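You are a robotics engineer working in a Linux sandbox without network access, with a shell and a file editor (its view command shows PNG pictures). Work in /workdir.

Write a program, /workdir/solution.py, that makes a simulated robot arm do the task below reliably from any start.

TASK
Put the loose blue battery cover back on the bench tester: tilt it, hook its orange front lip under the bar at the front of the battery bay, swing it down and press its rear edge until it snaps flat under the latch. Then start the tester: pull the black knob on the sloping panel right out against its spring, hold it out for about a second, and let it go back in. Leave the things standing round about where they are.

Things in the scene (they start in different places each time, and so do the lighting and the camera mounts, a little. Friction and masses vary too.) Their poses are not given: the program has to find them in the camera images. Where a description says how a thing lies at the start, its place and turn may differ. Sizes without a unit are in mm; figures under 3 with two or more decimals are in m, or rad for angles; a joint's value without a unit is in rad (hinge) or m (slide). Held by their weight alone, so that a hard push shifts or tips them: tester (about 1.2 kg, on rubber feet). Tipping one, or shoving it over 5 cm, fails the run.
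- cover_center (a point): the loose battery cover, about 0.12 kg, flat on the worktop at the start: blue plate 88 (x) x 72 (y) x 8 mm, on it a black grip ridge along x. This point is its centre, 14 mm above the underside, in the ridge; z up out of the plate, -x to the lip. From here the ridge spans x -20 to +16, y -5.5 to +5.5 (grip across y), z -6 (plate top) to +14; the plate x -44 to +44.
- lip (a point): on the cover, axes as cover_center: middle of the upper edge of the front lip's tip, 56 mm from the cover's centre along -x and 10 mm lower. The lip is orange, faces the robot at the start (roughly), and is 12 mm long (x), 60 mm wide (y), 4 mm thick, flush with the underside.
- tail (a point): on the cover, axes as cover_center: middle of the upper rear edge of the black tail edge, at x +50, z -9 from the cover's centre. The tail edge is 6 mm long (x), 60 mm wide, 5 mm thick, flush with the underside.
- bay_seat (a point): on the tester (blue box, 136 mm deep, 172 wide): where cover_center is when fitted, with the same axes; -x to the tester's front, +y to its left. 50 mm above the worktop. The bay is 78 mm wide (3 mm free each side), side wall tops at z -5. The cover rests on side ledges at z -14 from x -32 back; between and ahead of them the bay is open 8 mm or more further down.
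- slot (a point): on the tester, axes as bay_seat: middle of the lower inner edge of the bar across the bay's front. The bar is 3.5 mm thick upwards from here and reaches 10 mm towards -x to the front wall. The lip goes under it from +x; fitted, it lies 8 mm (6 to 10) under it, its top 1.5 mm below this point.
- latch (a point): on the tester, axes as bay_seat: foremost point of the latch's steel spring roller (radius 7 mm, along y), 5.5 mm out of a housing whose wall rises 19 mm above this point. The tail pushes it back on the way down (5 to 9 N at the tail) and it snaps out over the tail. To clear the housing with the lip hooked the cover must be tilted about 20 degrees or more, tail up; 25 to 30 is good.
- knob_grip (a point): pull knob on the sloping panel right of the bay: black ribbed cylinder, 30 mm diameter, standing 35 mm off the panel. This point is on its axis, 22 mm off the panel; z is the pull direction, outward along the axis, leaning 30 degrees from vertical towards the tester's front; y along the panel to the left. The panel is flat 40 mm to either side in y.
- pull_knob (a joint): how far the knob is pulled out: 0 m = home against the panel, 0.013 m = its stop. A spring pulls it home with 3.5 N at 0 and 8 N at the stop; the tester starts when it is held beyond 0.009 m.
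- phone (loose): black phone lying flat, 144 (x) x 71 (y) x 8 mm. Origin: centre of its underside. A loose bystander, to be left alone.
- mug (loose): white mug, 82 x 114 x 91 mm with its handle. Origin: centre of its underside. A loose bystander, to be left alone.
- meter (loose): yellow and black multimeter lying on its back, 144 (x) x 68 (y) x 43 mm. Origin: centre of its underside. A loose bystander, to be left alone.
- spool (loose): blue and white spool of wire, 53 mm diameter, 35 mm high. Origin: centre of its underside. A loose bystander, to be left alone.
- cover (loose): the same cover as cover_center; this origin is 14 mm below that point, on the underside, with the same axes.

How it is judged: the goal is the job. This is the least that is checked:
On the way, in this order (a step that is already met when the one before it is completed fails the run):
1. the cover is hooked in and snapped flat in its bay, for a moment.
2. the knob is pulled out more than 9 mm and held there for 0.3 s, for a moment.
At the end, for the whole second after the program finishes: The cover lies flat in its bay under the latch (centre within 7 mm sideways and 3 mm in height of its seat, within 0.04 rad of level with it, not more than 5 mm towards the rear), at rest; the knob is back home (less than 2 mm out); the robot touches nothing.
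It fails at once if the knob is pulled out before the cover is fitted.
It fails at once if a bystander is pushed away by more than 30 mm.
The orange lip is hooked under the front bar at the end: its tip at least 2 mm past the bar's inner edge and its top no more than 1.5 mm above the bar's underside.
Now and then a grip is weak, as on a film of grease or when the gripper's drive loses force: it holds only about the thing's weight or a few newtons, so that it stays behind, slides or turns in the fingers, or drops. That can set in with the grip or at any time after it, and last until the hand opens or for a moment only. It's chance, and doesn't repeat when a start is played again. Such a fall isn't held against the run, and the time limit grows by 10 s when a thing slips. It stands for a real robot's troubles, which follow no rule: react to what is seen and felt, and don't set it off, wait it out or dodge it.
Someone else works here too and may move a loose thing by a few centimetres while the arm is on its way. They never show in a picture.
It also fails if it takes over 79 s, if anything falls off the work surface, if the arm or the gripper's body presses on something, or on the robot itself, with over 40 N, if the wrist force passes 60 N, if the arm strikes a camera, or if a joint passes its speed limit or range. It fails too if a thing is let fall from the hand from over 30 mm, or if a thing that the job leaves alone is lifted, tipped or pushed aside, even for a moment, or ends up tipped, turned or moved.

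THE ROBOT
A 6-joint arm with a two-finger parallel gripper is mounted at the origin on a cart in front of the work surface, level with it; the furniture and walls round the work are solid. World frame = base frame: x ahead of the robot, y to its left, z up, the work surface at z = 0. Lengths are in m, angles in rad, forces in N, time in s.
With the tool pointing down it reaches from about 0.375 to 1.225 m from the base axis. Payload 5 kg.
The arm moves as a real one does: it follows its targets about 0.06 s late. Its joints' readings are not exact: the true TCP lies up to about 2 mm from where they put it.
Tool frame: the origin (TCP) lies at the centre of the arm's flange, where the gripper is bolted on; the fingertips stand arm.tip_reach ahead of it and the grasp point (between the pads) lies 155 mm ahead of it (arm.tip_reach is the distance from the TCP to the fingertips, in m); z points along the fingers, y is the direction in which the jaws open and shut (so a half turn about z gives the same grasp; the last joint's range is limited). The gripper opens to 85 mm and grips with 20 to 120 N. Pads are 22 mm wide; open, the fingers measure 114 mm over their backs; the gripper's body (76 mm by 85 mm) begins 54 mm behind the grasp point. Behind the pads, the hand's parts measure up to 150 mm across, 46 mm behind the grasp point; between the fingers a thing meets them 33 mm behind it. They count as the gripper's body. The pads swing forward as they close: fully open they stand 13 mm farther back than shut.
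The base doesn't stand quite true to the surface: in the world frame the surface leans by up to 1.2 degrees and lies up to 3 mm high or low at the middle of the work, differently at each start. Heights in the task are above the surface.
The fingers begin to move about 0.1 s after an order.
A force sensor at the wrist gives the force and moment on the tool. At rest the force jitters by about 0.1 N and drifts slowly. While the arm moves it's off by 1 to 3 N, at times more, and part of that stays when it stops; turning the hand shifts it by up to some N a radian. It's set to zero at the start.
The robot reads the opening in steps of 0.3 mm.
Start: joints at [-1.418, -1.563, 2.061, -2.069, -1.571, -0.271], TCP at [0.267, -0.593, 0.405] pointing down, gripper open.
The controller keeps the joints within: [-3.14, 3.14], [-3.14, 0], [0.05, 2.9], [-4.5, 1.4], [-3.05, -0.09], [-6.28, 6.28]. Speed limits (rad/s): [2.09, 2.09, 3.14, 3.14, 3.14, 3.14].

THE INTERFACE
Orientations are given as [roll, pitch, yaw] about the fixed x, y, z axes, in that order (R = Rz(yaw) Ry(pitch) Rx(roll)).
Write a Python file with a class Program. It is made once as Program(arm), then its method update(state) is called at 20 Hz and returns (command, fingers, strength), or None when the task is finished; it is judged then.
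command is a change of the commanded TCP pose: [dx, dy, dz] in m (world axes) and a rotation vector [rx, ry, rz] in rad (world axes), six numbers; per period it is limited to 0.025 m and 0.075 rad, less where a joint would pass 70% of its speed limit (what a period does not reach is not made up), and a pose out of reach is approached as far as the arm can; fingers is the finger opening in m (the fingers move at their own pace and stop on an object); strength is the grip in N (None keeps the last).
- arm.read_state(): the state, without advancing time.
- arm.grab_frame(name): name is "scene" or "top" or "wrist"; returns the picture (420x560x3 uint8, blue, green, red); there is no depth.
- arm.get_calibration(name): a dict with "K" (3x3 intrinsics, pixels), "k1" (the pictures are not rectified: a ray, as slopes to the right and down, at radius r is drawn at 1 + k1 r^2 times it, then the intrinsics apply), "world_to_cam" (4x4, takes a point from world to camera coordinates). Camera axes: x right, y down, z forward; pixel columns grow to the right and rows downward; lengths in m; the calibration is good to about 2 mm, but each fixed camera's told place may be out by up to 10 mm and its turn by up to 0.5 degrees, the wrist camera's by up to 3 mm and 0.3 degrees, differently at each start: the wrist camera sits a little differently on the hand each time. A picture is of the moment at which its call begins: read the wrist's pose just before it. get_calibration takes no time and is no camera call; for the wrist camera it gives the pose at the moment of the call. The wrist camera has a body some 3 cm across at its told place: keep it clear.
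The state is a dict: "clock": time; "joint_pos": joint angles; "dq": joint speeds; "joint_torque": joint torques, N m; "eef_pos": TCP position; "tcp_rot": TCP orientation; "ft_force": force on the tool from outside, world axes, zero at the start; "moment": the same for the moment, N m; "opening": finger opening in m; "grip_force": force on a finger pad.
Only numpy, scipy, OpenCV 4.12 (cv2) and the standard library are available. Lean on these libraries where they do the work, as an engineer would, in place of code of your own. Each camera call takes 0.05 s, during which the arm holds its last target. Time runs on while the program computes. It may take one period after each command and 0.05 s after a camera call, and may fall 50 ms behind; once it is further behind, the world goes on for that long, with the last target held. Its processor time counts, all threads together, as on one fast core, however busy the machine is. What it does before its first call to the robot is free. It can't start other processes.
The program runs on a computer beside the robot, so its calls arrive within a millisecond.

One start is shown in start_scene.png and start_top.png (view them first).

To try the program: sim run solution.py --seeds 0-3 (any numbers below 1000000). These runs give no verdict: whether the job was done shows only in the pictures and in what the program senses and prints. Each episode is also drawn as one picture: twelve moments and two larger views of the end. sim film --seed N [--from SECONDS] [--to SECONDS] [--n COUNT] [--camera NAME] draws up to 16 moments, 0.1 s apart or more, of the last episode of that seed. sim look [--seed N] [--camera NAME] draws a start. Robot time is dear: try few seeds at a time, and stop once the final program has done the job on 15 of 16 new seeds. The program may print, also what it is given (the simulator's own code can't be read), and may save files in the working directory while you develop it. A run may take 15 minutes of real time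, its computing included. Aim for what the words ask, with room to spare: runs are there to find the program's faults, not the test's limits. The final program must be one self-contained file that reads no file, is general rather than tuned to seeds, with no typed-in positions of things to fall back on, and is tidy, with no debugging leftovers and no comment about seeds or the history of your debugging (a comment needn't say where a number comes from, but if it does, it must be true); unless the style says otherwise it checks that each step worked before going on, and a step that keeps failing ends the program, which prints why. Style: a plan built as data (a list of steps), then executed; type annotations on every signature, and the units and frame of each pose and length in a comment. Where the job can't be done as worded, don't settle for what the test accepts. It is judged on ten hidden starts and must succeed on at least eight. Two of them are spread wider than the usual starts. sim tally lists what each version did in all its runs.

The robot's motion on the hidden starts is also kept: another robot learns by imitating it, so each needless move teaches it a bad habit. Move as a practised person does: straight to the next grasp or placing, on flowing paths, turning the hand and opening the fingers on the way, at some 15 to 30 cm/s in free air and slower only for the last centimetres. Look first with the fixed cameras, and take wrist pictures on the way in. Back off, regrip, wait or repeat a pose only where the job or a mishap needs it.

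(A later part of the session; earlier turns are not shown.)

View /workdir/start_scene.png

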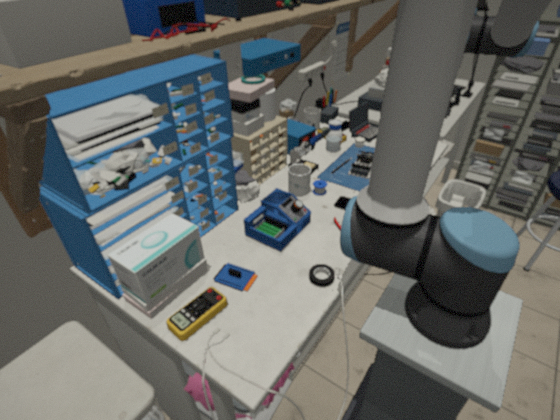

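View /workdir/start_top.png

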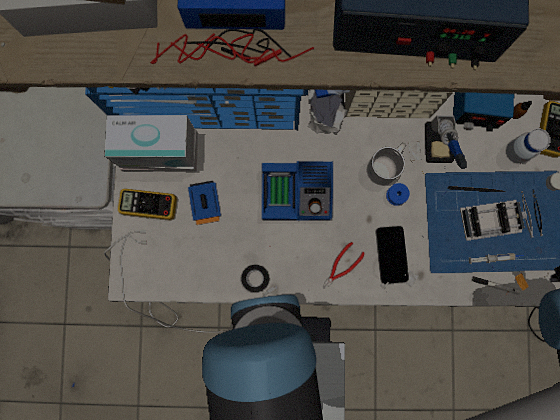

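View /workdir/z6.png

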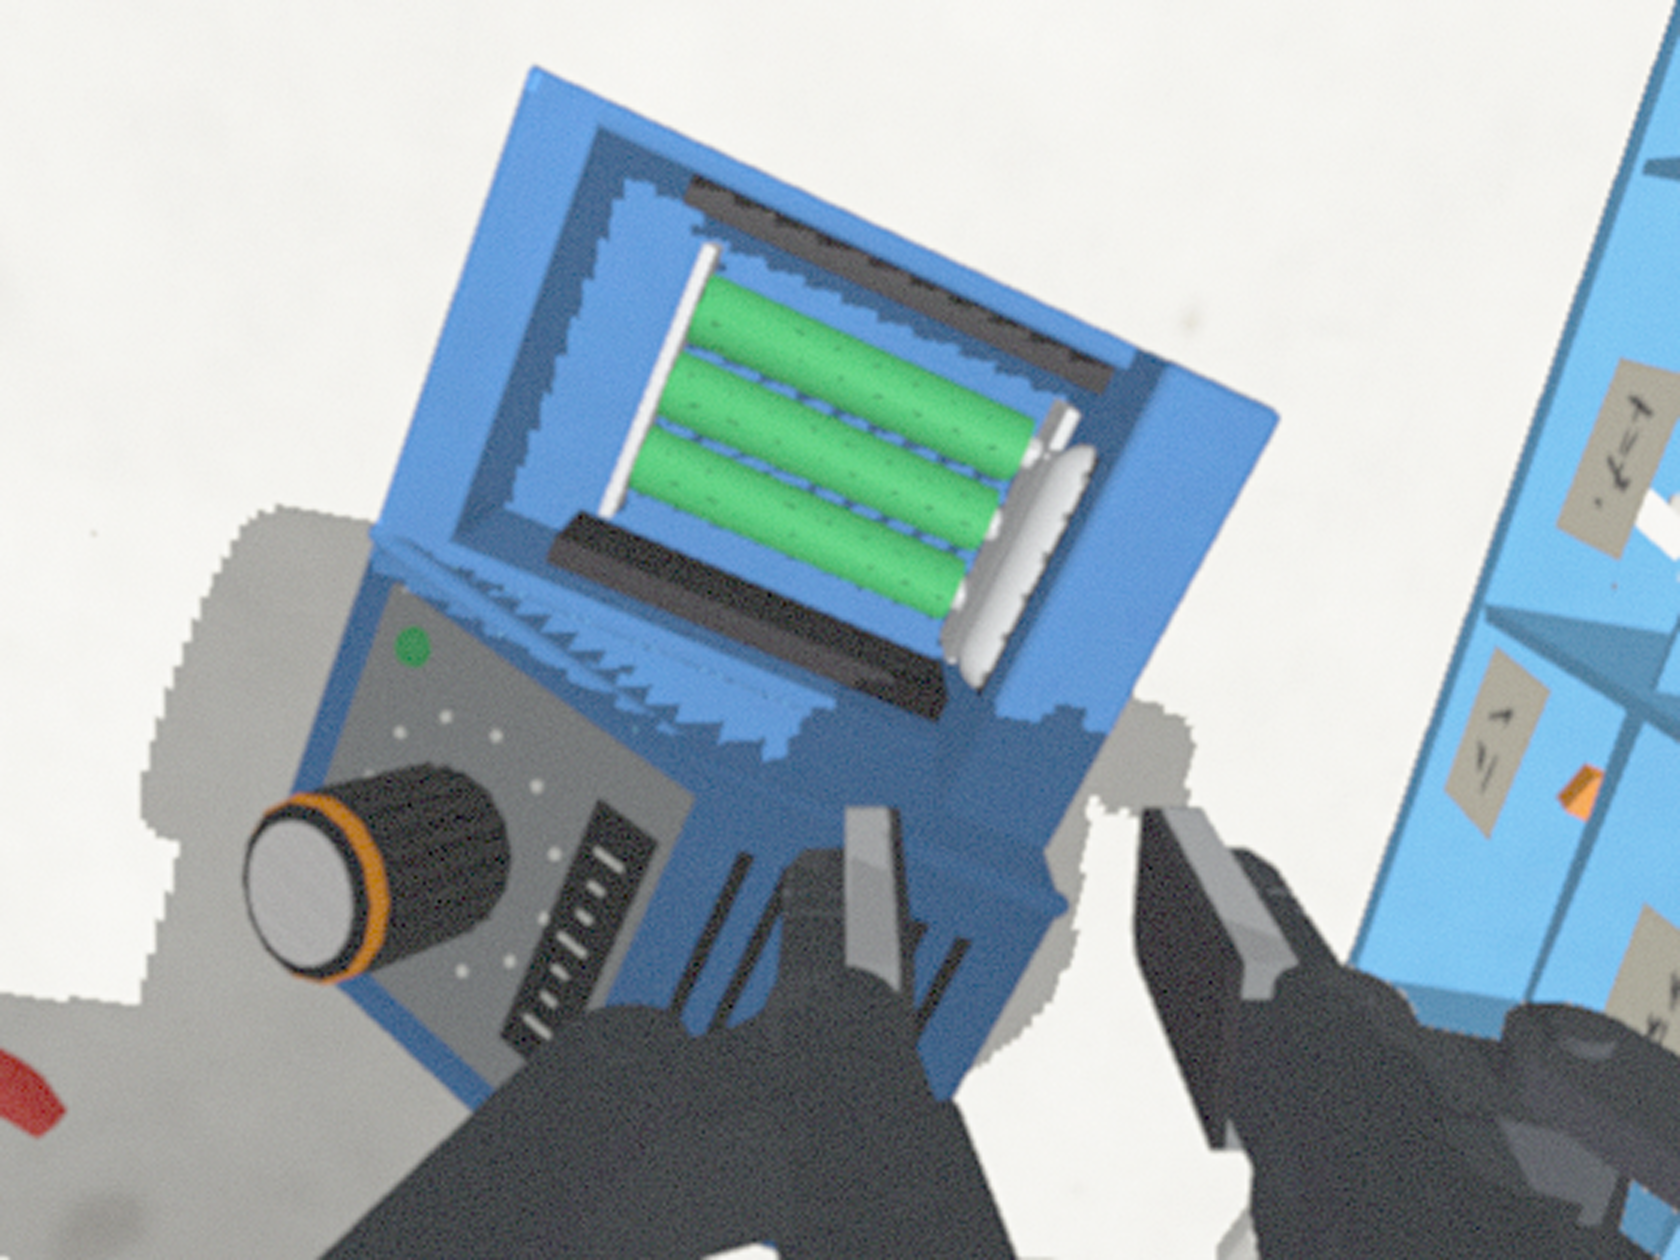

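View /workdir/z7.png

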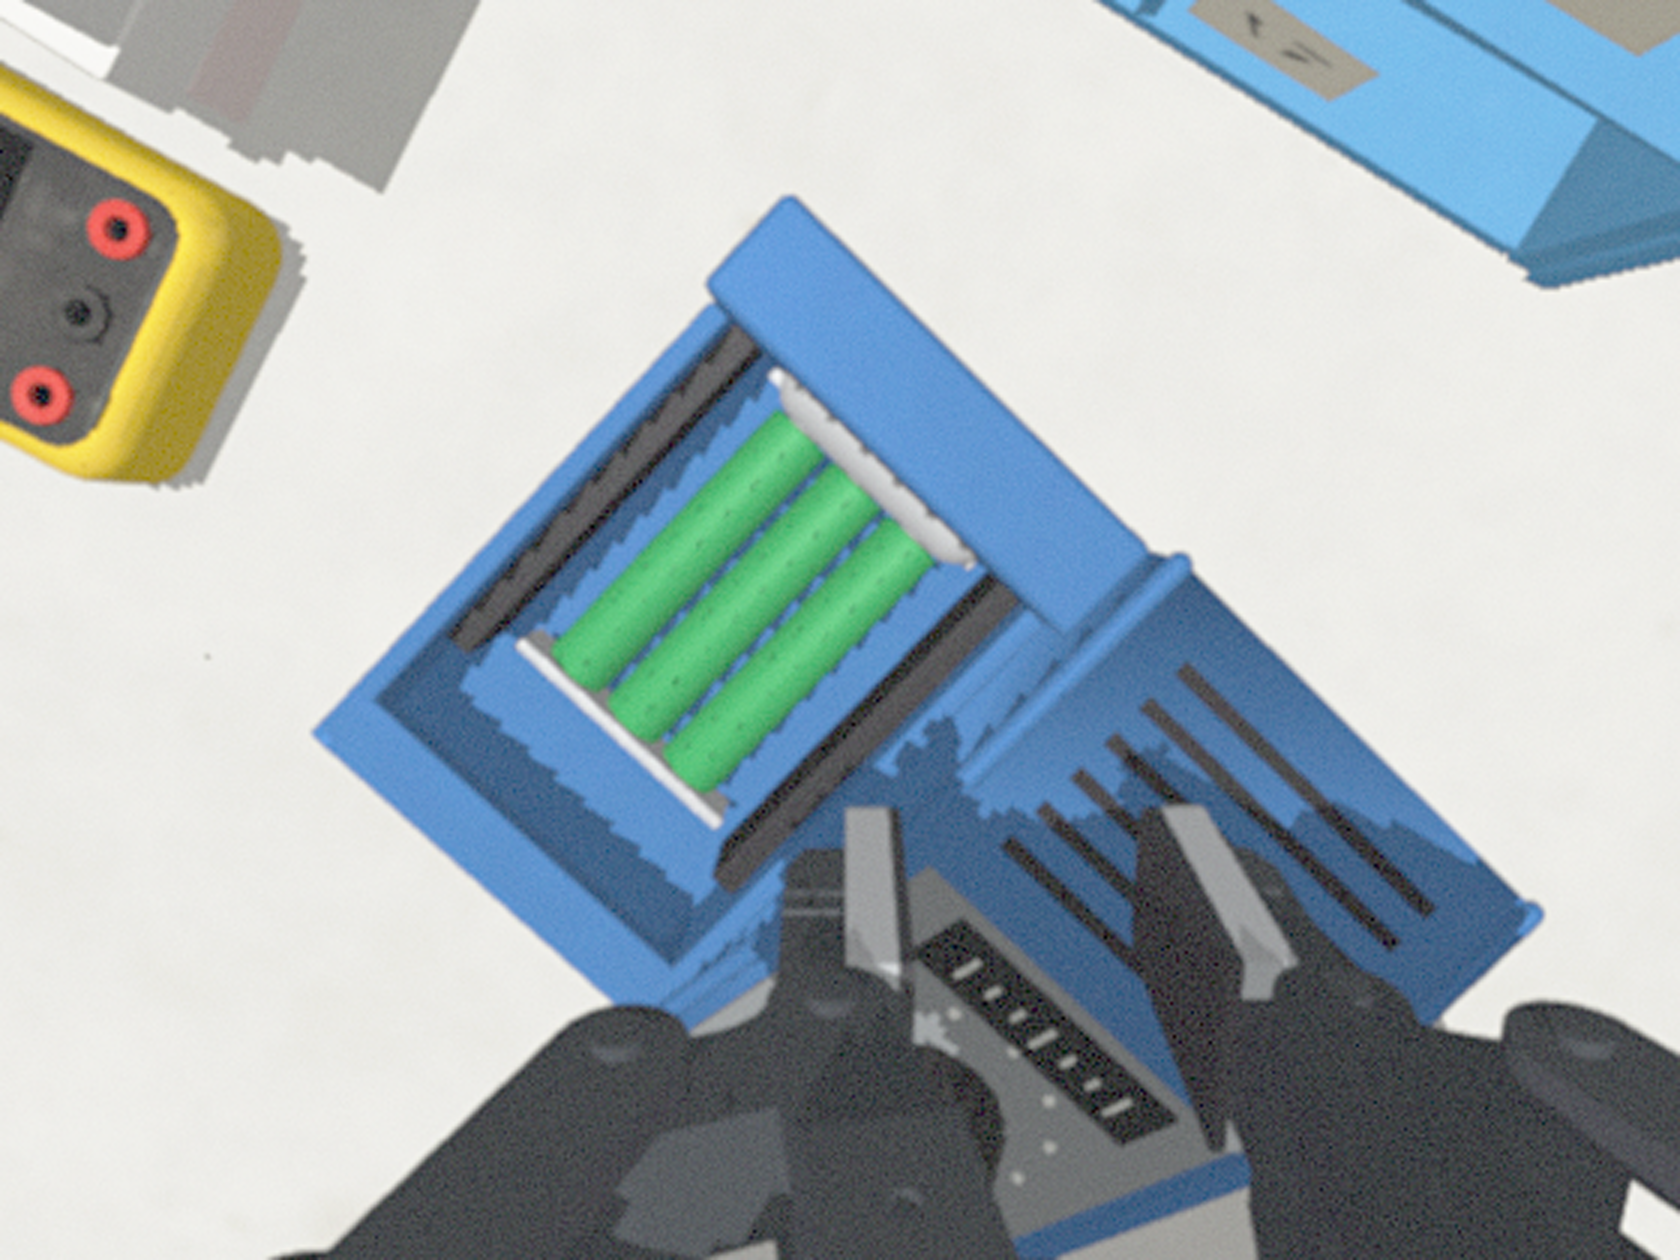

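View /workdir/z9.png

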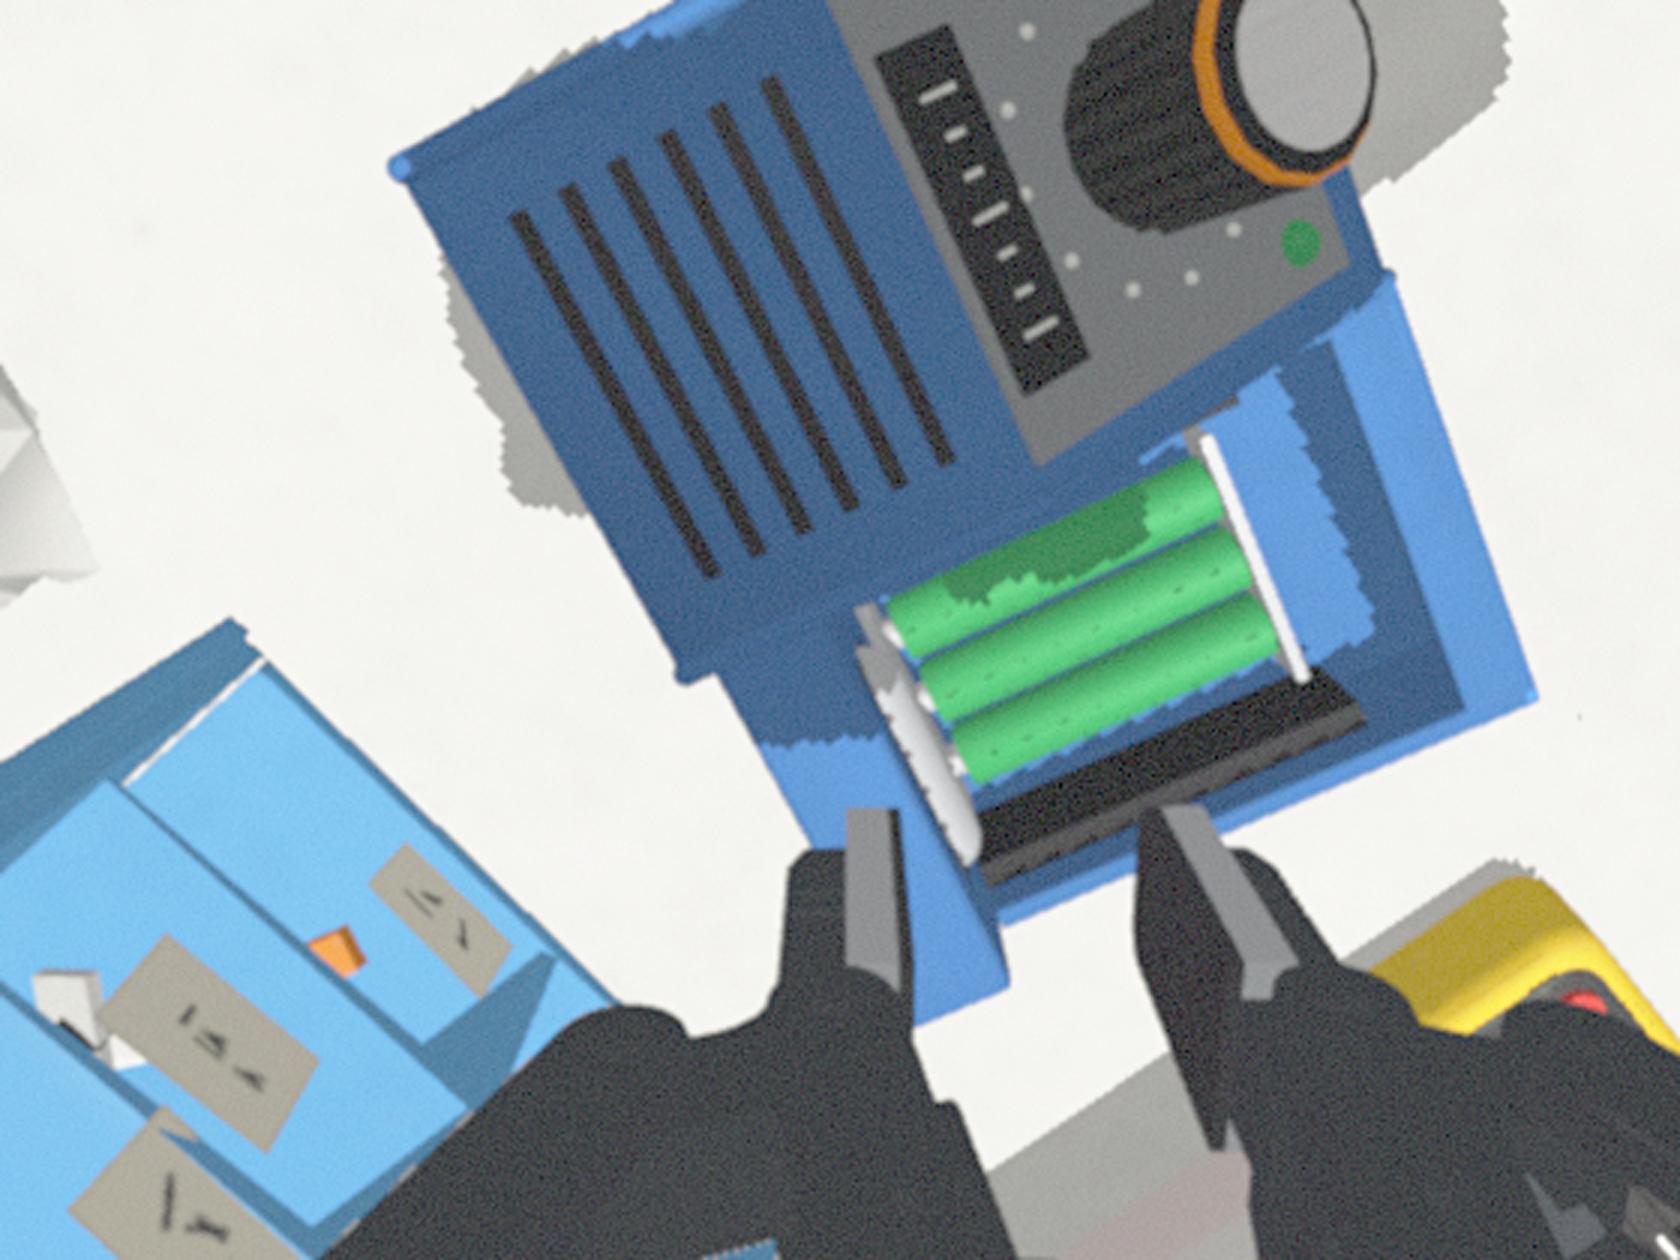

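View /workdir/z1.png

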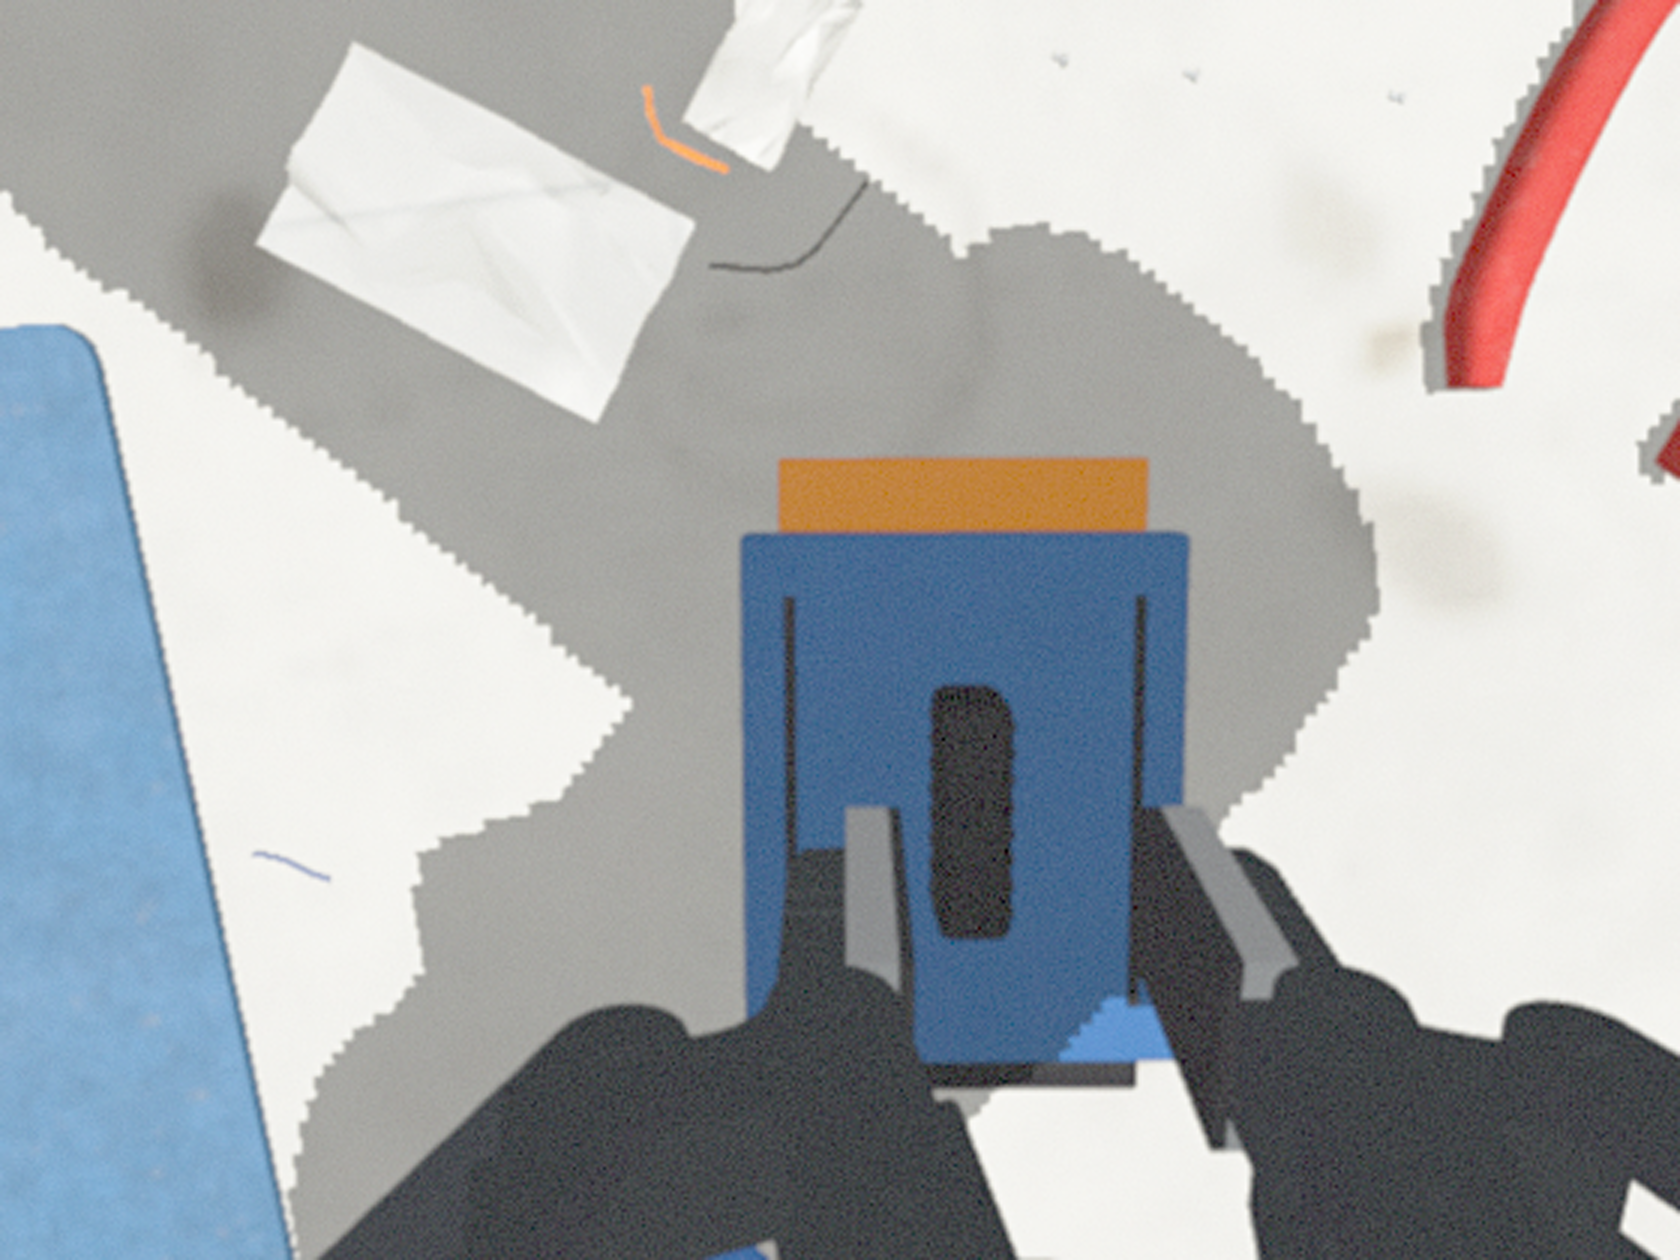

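```bash
cd /workdir; cat > ba.py <<'E'
import pickle,numpy as np
from scipy.spatial.transform import Rotation as Ro
from scipy.optimize import least_squares
np.set_printoptions(precision=2,suppress=True)
D=pickle.load(open('data/p0.pk','rb'))[3:]
O={4:dict(FL=(1357,20),barL=(1324,111),barR=(857,121),hRL=(1324,819),hFL=(1335,714),pFR=(352,86),pFL=(789,76),pRL=(794,508),pRR=(319,517),dFR=(391,414),dFL=(725,408),dRL=(725,492),dRR=(386,499),LED=(741,129),cap=(503,145),sL=(1219,251),sR=(917,257),ledL=(1262,213),v1L=(755,582),v1R=(372,591),v6L=(766,817),v6R=(404,824),d0=(635,386),d1=(483,390),RR=(340,888),FR=(321,45),red=(393,135),rol=(1074,670),b1=(976,266),b3=(1143,262),b1r=(974,603),b3r=(1128,600),kink=(271,515)),
2:dict(FL=(1661,247),barL=(1636,318),pFR=(814,298),pFL=(1186,289),pRL=(1243,641),pRR=(817,652),dFR=(876,565),dFL=(1171,558),dRL=(1181,628),dRR=(878,635),LED=(1152,330),red=(856,338),cap=(1036,327),sL=(1531,439),sR=(1262,445),ledL=(1574,406),v1L=(1205,711),v1R=(855,719),d0=(1089,540),d1=(955,542),FR=(783,269),b3=(1453,450),b3r=(1447,762)),
6:dict(FL=(533,64),barL=(599,125),barR=(452,541),hRL=(1281,414),hFL=(1170,362),pFL=(393,583),pRL=(696,795),dFL=(601,798),dRL=(658,838),LED=(412,647),cap=(299,894),sL=(712,245),sR=(607,514),ledL=(684,199),v1L=(746,853),v6L=(963,939),d0=(554,854),d1=(510,961),b3=(700,308),b1=(640,459),b3r=(1020,452),b1r=(950,590)),
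7:dict(FL=(312,734),barL=(375,698),barR=(672,966),hRL=(791,193),hFL=(705,285),pRL=(927,868),dRL=(962,918),dRR=(1177,1120),dFR=(1124,1146),sL=(520,643),sR=(719,824),ledL=(467,654),v1L=(1006,843),v6L=(1184,668),v6R=(1430,913),RR=(1532,913)),
9:dict(FL=(1539,699),barL=(1465,708),barR=(1331,340),hFL=(1010,985),pFL=(1349,264),pRL=(1040,466),dFL=(1090,356),dRL=(1026,397),dRR=(876,58),dFR=(947,24),LED=(1300,242),cap=(1304,62),sL=(1303,680),sR=(1207,437),v1L=(947,463),v1R=(769,77),v6L=(712,576),v6R=(517,213),d0=(1072,261),d1=(1008,110),RR=(400,167),b1=(1212,490),b3=(1268,620),b1r=(900,628),b3r=(963,757))}
N=sorted(n for n in set().union(*O.values()) if sum(n in o for o in O.values())>1)
def res(x):
    r=[];P=x[6:].reshape(-1,3)
    for k,o in O.items():
        c=D[k][2];W=c['world_to_cam'];K=c['K']
        for n,uv in o.items():
            if n not in N: continue
            p=Ro.from_rotvec(x[3:6]).apply(W[:3,:3]@P[N.index(n)]+W[:3,3])+x[:3]
            s=p[:2]/p[2];s=s*(1+c['k1']*s@s)
            r+=list(s*K[0,0]+K[:2,2]-((np.array(uv)+.5)/3-.5))
    return np.r_[r,x[:3]/.01,x[3:6]/.02]
s=least_squares(res,np.r_[np.zeros(6),np.tile([.54,.05,.04],len(N))],loss='soft_l1')
print(s.x[:6]*1e3,np.std(s.fun));P=dict(zip(N,s.x[6:].reshape(-1,3)*1e3))
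y=P['barL']-P['barR'];print(np.linalg.norm(y))
y=y+P['pFL']-P['pFR']+P['pRL']-P['pRR']+P['v1L']-P['v1R']+P['v6L']-P['v6R'];y/=np.linalg.norm(y)
x=P['v6L']-P['v1L']+P['v6R']-P['v1R'];x-=y*(x@y);x/=np.linalg.norm(x);R=np.array([x,y,np.cross(x,y)]);print(R*100)
o=(P['barL']+P['barR'])/2;print(o,o-R.T@[-48,0,-5])
for n in N: print(n,R@(P[n]-o)+[-48,0,-5])
E
python3 ba.py
```

```text
[ 1.61  2.36 -2.1  -1.25 -3.15 -4.08] 0.3229746712568345
78.7986207550004
[[ 97.   -24.28  -1.06]
 [ 24.28  97.01  -0.66]
 [  1.19   0.38  99.99]]
[488.59  94.05  46.61] [535.21  82.42  51.09]
FL [-61.77  43.73  -5.26]
FR [ -61.51 -129.13   -8.1 ]
LED [-46.62 -58.76   3.06]
RR [  73.53 -129.95   33.62]
b1 [-22.95 -16.31 -26.83]
b1r [ 46.27 -16.35 -29.67]
b3 [-23.22  15.76 -29.12]
b3r [ 46.35  15.98 -28.49]
barL [-48.09  39.4   -5.2 ]
barR [-47.91 -39.4   -4.8 ]
cap [-42.69 -87.29  43.96]
d0 [ -8.15 -75.32  25.46]
d1 [ -8.12 -98.95  25.13]
dFL [ -4.71 -61.32  27.01]
dFR [  -4.65 -113.11   27.08]
dRL [  6.92 -61.24  33.54]
dRR [   6.84 -112.98   33.76]
hFL [53.21 43.03 16.75]
hRL [74.12 43.03 16.59]
ledL [-31.77  33.59 -15.07]
pFL [-54.86 -50.72  -2.71]
pFR [ -54.75 -123.03   -2.91]
pRL [  9.37 -50.85  34.49]
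pRR [   9.4  -123.41   34.65]
red [ -46.51 -115.19    3.43]
sL [-24.86  28.06 -21.17]
sR [-24.99 -28.25 -22.71]
v1L [ 21.34 -57.36  34.28]
v1R [  21.2  -117.19   34.46]
v6L [ 61.86 -57.52  34.65]
v6R [  61.67 -117.28   34.1 ]
```

```bash
cd /workdir; cat >> ba.py <<'E'
A=pickle.load(open('data/p0.pk','rb'))
def ray(d,uv):
    c=d[2];W=c['world_to_cam'];K=c['K'];q=((np.array(uv)+.5)/3-.5-K[:2,2])/K[0,0];q=q/(1+c['k1']*q@q)
    Rc=Ro.from_rotvec(s.x[3:6]).as_matrix()
    return W[:3,:3].T@(Rc.T@(-s.x[:3])-W[:3,3]),W[:3,:3].T@Rc.T@np.r_[q,1]
def pad(d,L):
  Rt=Ro.from_euler('xyz',d[1]['tcp_rot']).as_matrix();print(d[1]['opening'])
  for uv in L:
    o,r=ray(d,uv);o=Rt.T@(o-d[1]['eef_pos']);r=Rt.T@r;print(uv,1e3*(o+r*(.011-o[0])/r[0]))
  print(o*1e3)
pad(D[4],[(845,807),(890,807),(846,960),(898,960),(1163,806),(1203,806),(1243,960),(1296,960)])
import cv2
cv2.imwrite('z.png',cv2.resize((255*(A[2][3]/255.)**.6).astype('uint8'),None,fx=3,fy=3,interpolation=cv2.INTER_CUBIC))
d=D[1];pts=[(779,459),(1147,459),(741,534),(1189,534),(789,597),(1141,596),(1133,1003),(1135,1086),(935,686),(1010,938)]
def at(uv,z):
    o,r=ray(d,uv);return (o+r*(z-o[2])/r[2])*1e3
for z in np.arange(0,.012,.002): print(z,np.linalg.norm(at(pts[0],z)-at(pts[1],z)),np.linalg.norm(at(pts[2],z+.004)-at(pts[3],z+.004)))
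z=.006;a,b=at(pts[0],z),at(pts[1],z);y=(b-a)/np.linalg.norm(b-a);x=np.cross(y,[0,0,1])
for p in pts[2:]: v=at(p,z+.004)-(a+b)/2;print(p,v@x-56,v@y)
E
python3 ba.py | tail -28
```

View /workdir/z.png

```text
v1L [ 21.34 -57.36  34.28]
v1R [  21.2  -117.19   34.46]
v6L [ 61.86 -57.52  34.65]
v6R [  61.67 -117.28   34.1 ]
0.029892000000000002
(845, 807) [ 11.   -21.81 170.6 ]
(890, 807) [ 11.   -16.31 170.53]
(846, 960) [ 11.   -21.74 137.36]
(898, 960) [ 11.   -16.71 137.31]
(1163, 806) [ 11.    17.03 170.41]
(1203, 806) [ 11.    21.9  170.35]
(1243, 960) [ 11.    16.59 136.96]
(1296, 960) [ 11.    21.7  136.91]
[ 78.88 -21.61  32.2 ]
0.0 60.50982471845545 72.64860615879373
0.002 59.92365478276134 71.93094128118531
0.004 59.33748484706726 71.21327640357683
0.006 58.75131491137315 70.49561152596839
0.008 58.165144975679056 69.7779466483599
0.01 57.57897503998502 69.0602817707514
(741, 534) -44.175053453856805 -35.20185906931762
(1189, 534) -44.158725054837674 35.293750565635044
(789, 597) -34.23889906067675 -27.704971364942473
(1141, 596) -34.37363153555701 27.94499140697271
(1133, 1003) 32.249223901697164 28.112867006134866
(1135, 1086) 46.37123324621463 28.748265046594828
(935, 686) -20.025548077577767 -4.546715321440128
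(1010, 938) 21.288600605685986 7.893130313052587
```

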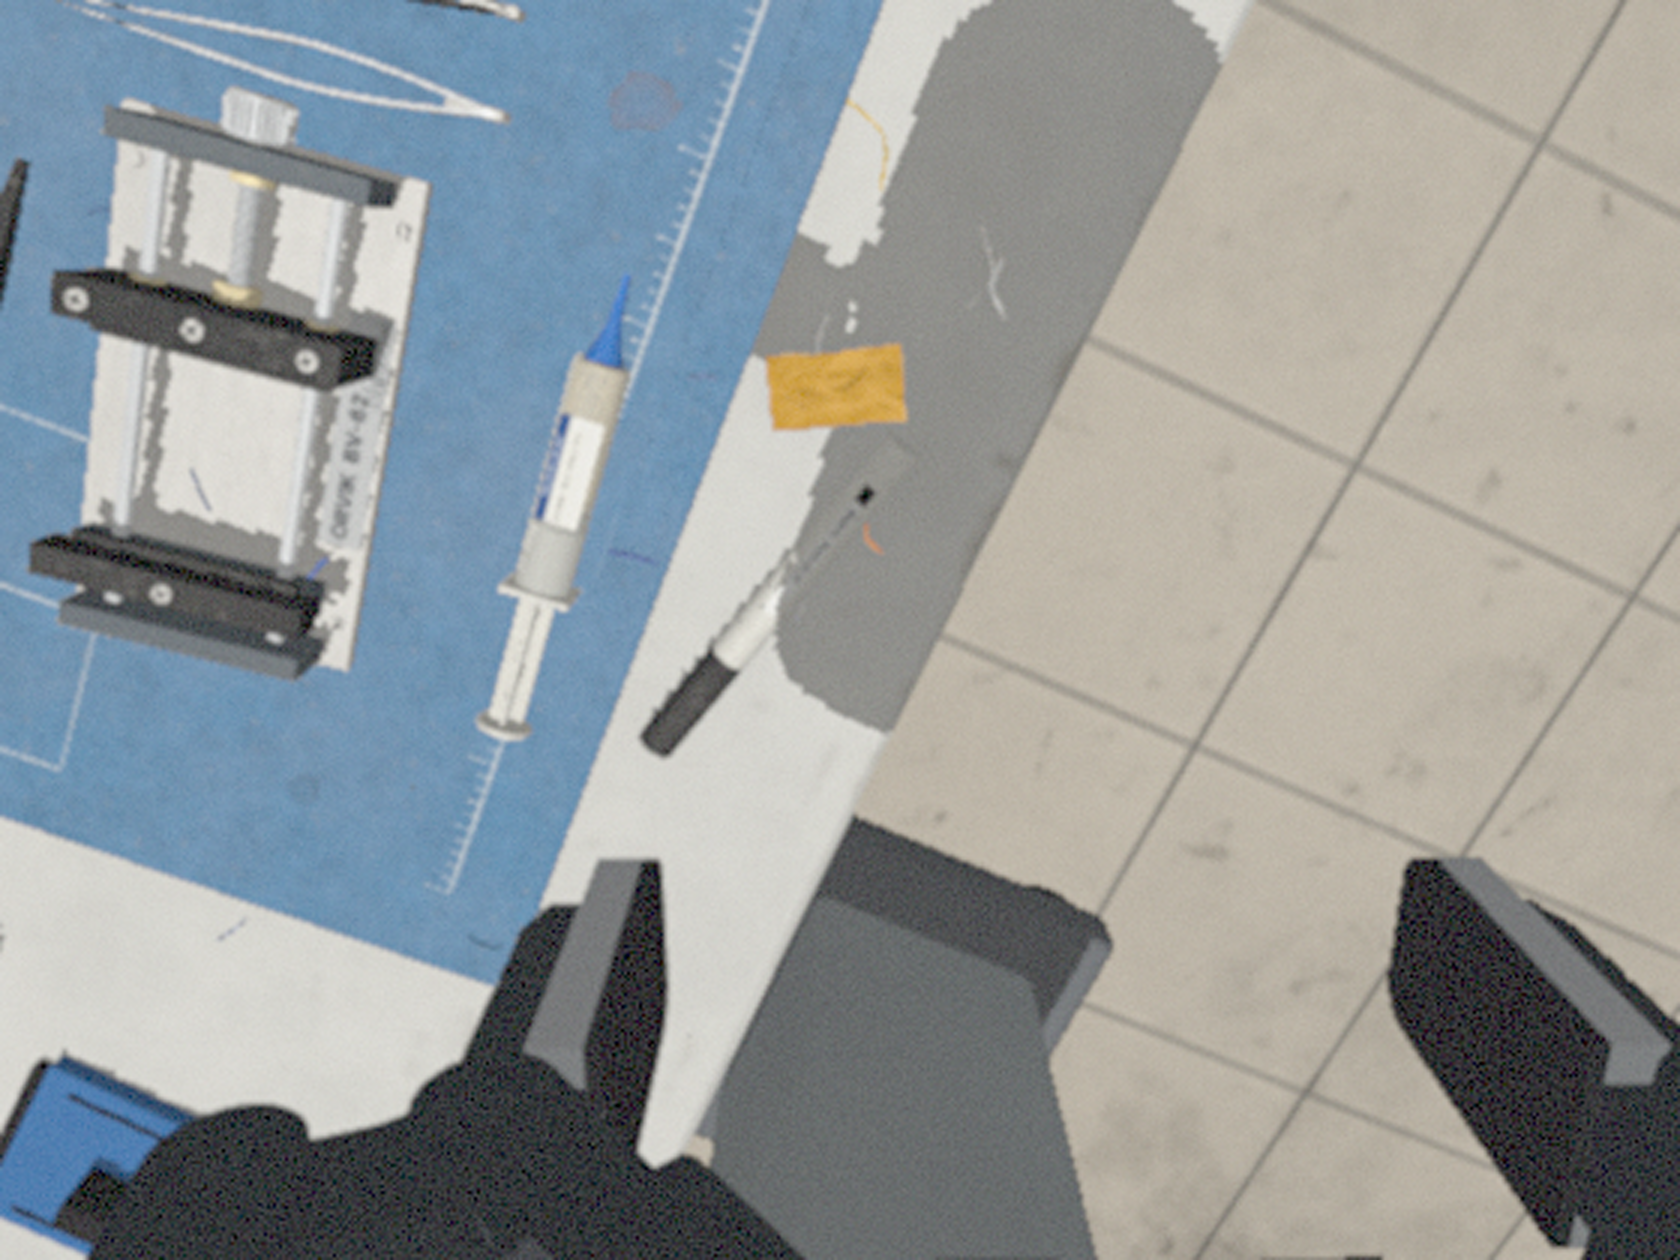

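```bash
cd /workdir; for s in 1 2 3 4 5 6 7 8 9; do f=$(sim look --seed $s --camera wrist | cut -d' ' -f2); cp $f data/w$s.png; done; for s in $(seq 0 29); do f=$(sim look --seed $s --camera top | cut -d' ' -f2); cp $f data/t$s.png; done; python3 -c "
import cv2,numpy as np,pickle
I=[cv2.imread(f'data/w{i}.png') for i in range(1,10)]
cv2.imwrite('m.png',np.vstack([np.hstack(I[i:i+3]) for i in (0,3,6)]))
for i in I: print(np.percentile(i.max(2),[5,50,90]),i[400:415,80:140].mean((0,1)).round(),i[300:330,185:205].max(2).max(1).mean())
T=[cv2.imread(f'data/t{i}.png')[110:310,100:460] for i in range(30)]
cv2.imwrite('z.png',np.vstack([np.hstack(T[i:i+5]) for i in range(0,30,5)]))
D=pickle.load(open('data/p0.pk','rb'))[3:];a=D[4][3]
for n,(u,v) in dict(pan=(750,350),disp=(410,450),blue=(500,550),lit=(1100,70),vent=(560,587),ledge=(875,400),gr=(1060,400),pad=(865,880),fin=(600,1150),sh=(100,100)).items(): print(n,a[v//3-1:v//3+2,u//3-1:u//3+2].mean((0,1)).round(),a[v//3-1:v//3+2,u//3-1:u//3+2].std((0,1)).round())
print(D[1][3][165,320],D[1][3][220,258:269])
"
```

View /workdir/m.png

View /workdir/z.png

```text
[ 27. 160. 209.] [28. 27. 26.] 94.96666666666667
[ 18. 148. 192.] [17. 16. 15.] 67.93333333333334
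[ 24. 171. 228.] [24. 23. 22.] 84.6
[ 23. 151. 218.] [25. 23. 23.] 74.26666666666667
[ 16. 166. 232.] [23. 22. 21.] 64.3
[ 17. 134. 193.] [17. 15. 14.] 69.16666666666667
[ 16. 149. 208.] [15. 14. 13.] 61.233333333333334
[ 20. 170. 231.] [26. 25. 24.] 82.86666666666666
[ 23. 145. 205.] [18. 17. 16.] 73.43333333333334
pan [76. 75. 71.] [3. 2. 3.]
disp [20. 19. 20.] [8. 8. 7.]
blue [92. 54. 28.] [3. 3. 5.]
lit [208. 121.  59.] [2. 3. 3.]
vent [21. 19. 20.] [4. 5. 4.]
ledge [51. 50. 50.] [2. 2. 3.]
gr [ 95. 191.  61.] [2. 2. 3.]
pad [103. 101.  98.] [2. 1. 2.]
fin [32. 31. 29.] [4. 4. 6.]
sh [125. 131. 131.] [2. 1. 1.]
[ 21  80 156] [[100  57  29]
 [101  62  34]
 [ 91  55  27]
 [ 68  47  33]
 [ 37  34  35]
 [ 15  20  20]
 [ 38  30  23]
 [ 87  52  29]
 [101  60  34]
 [100  59  26]
 [ 99  59  31]]
```

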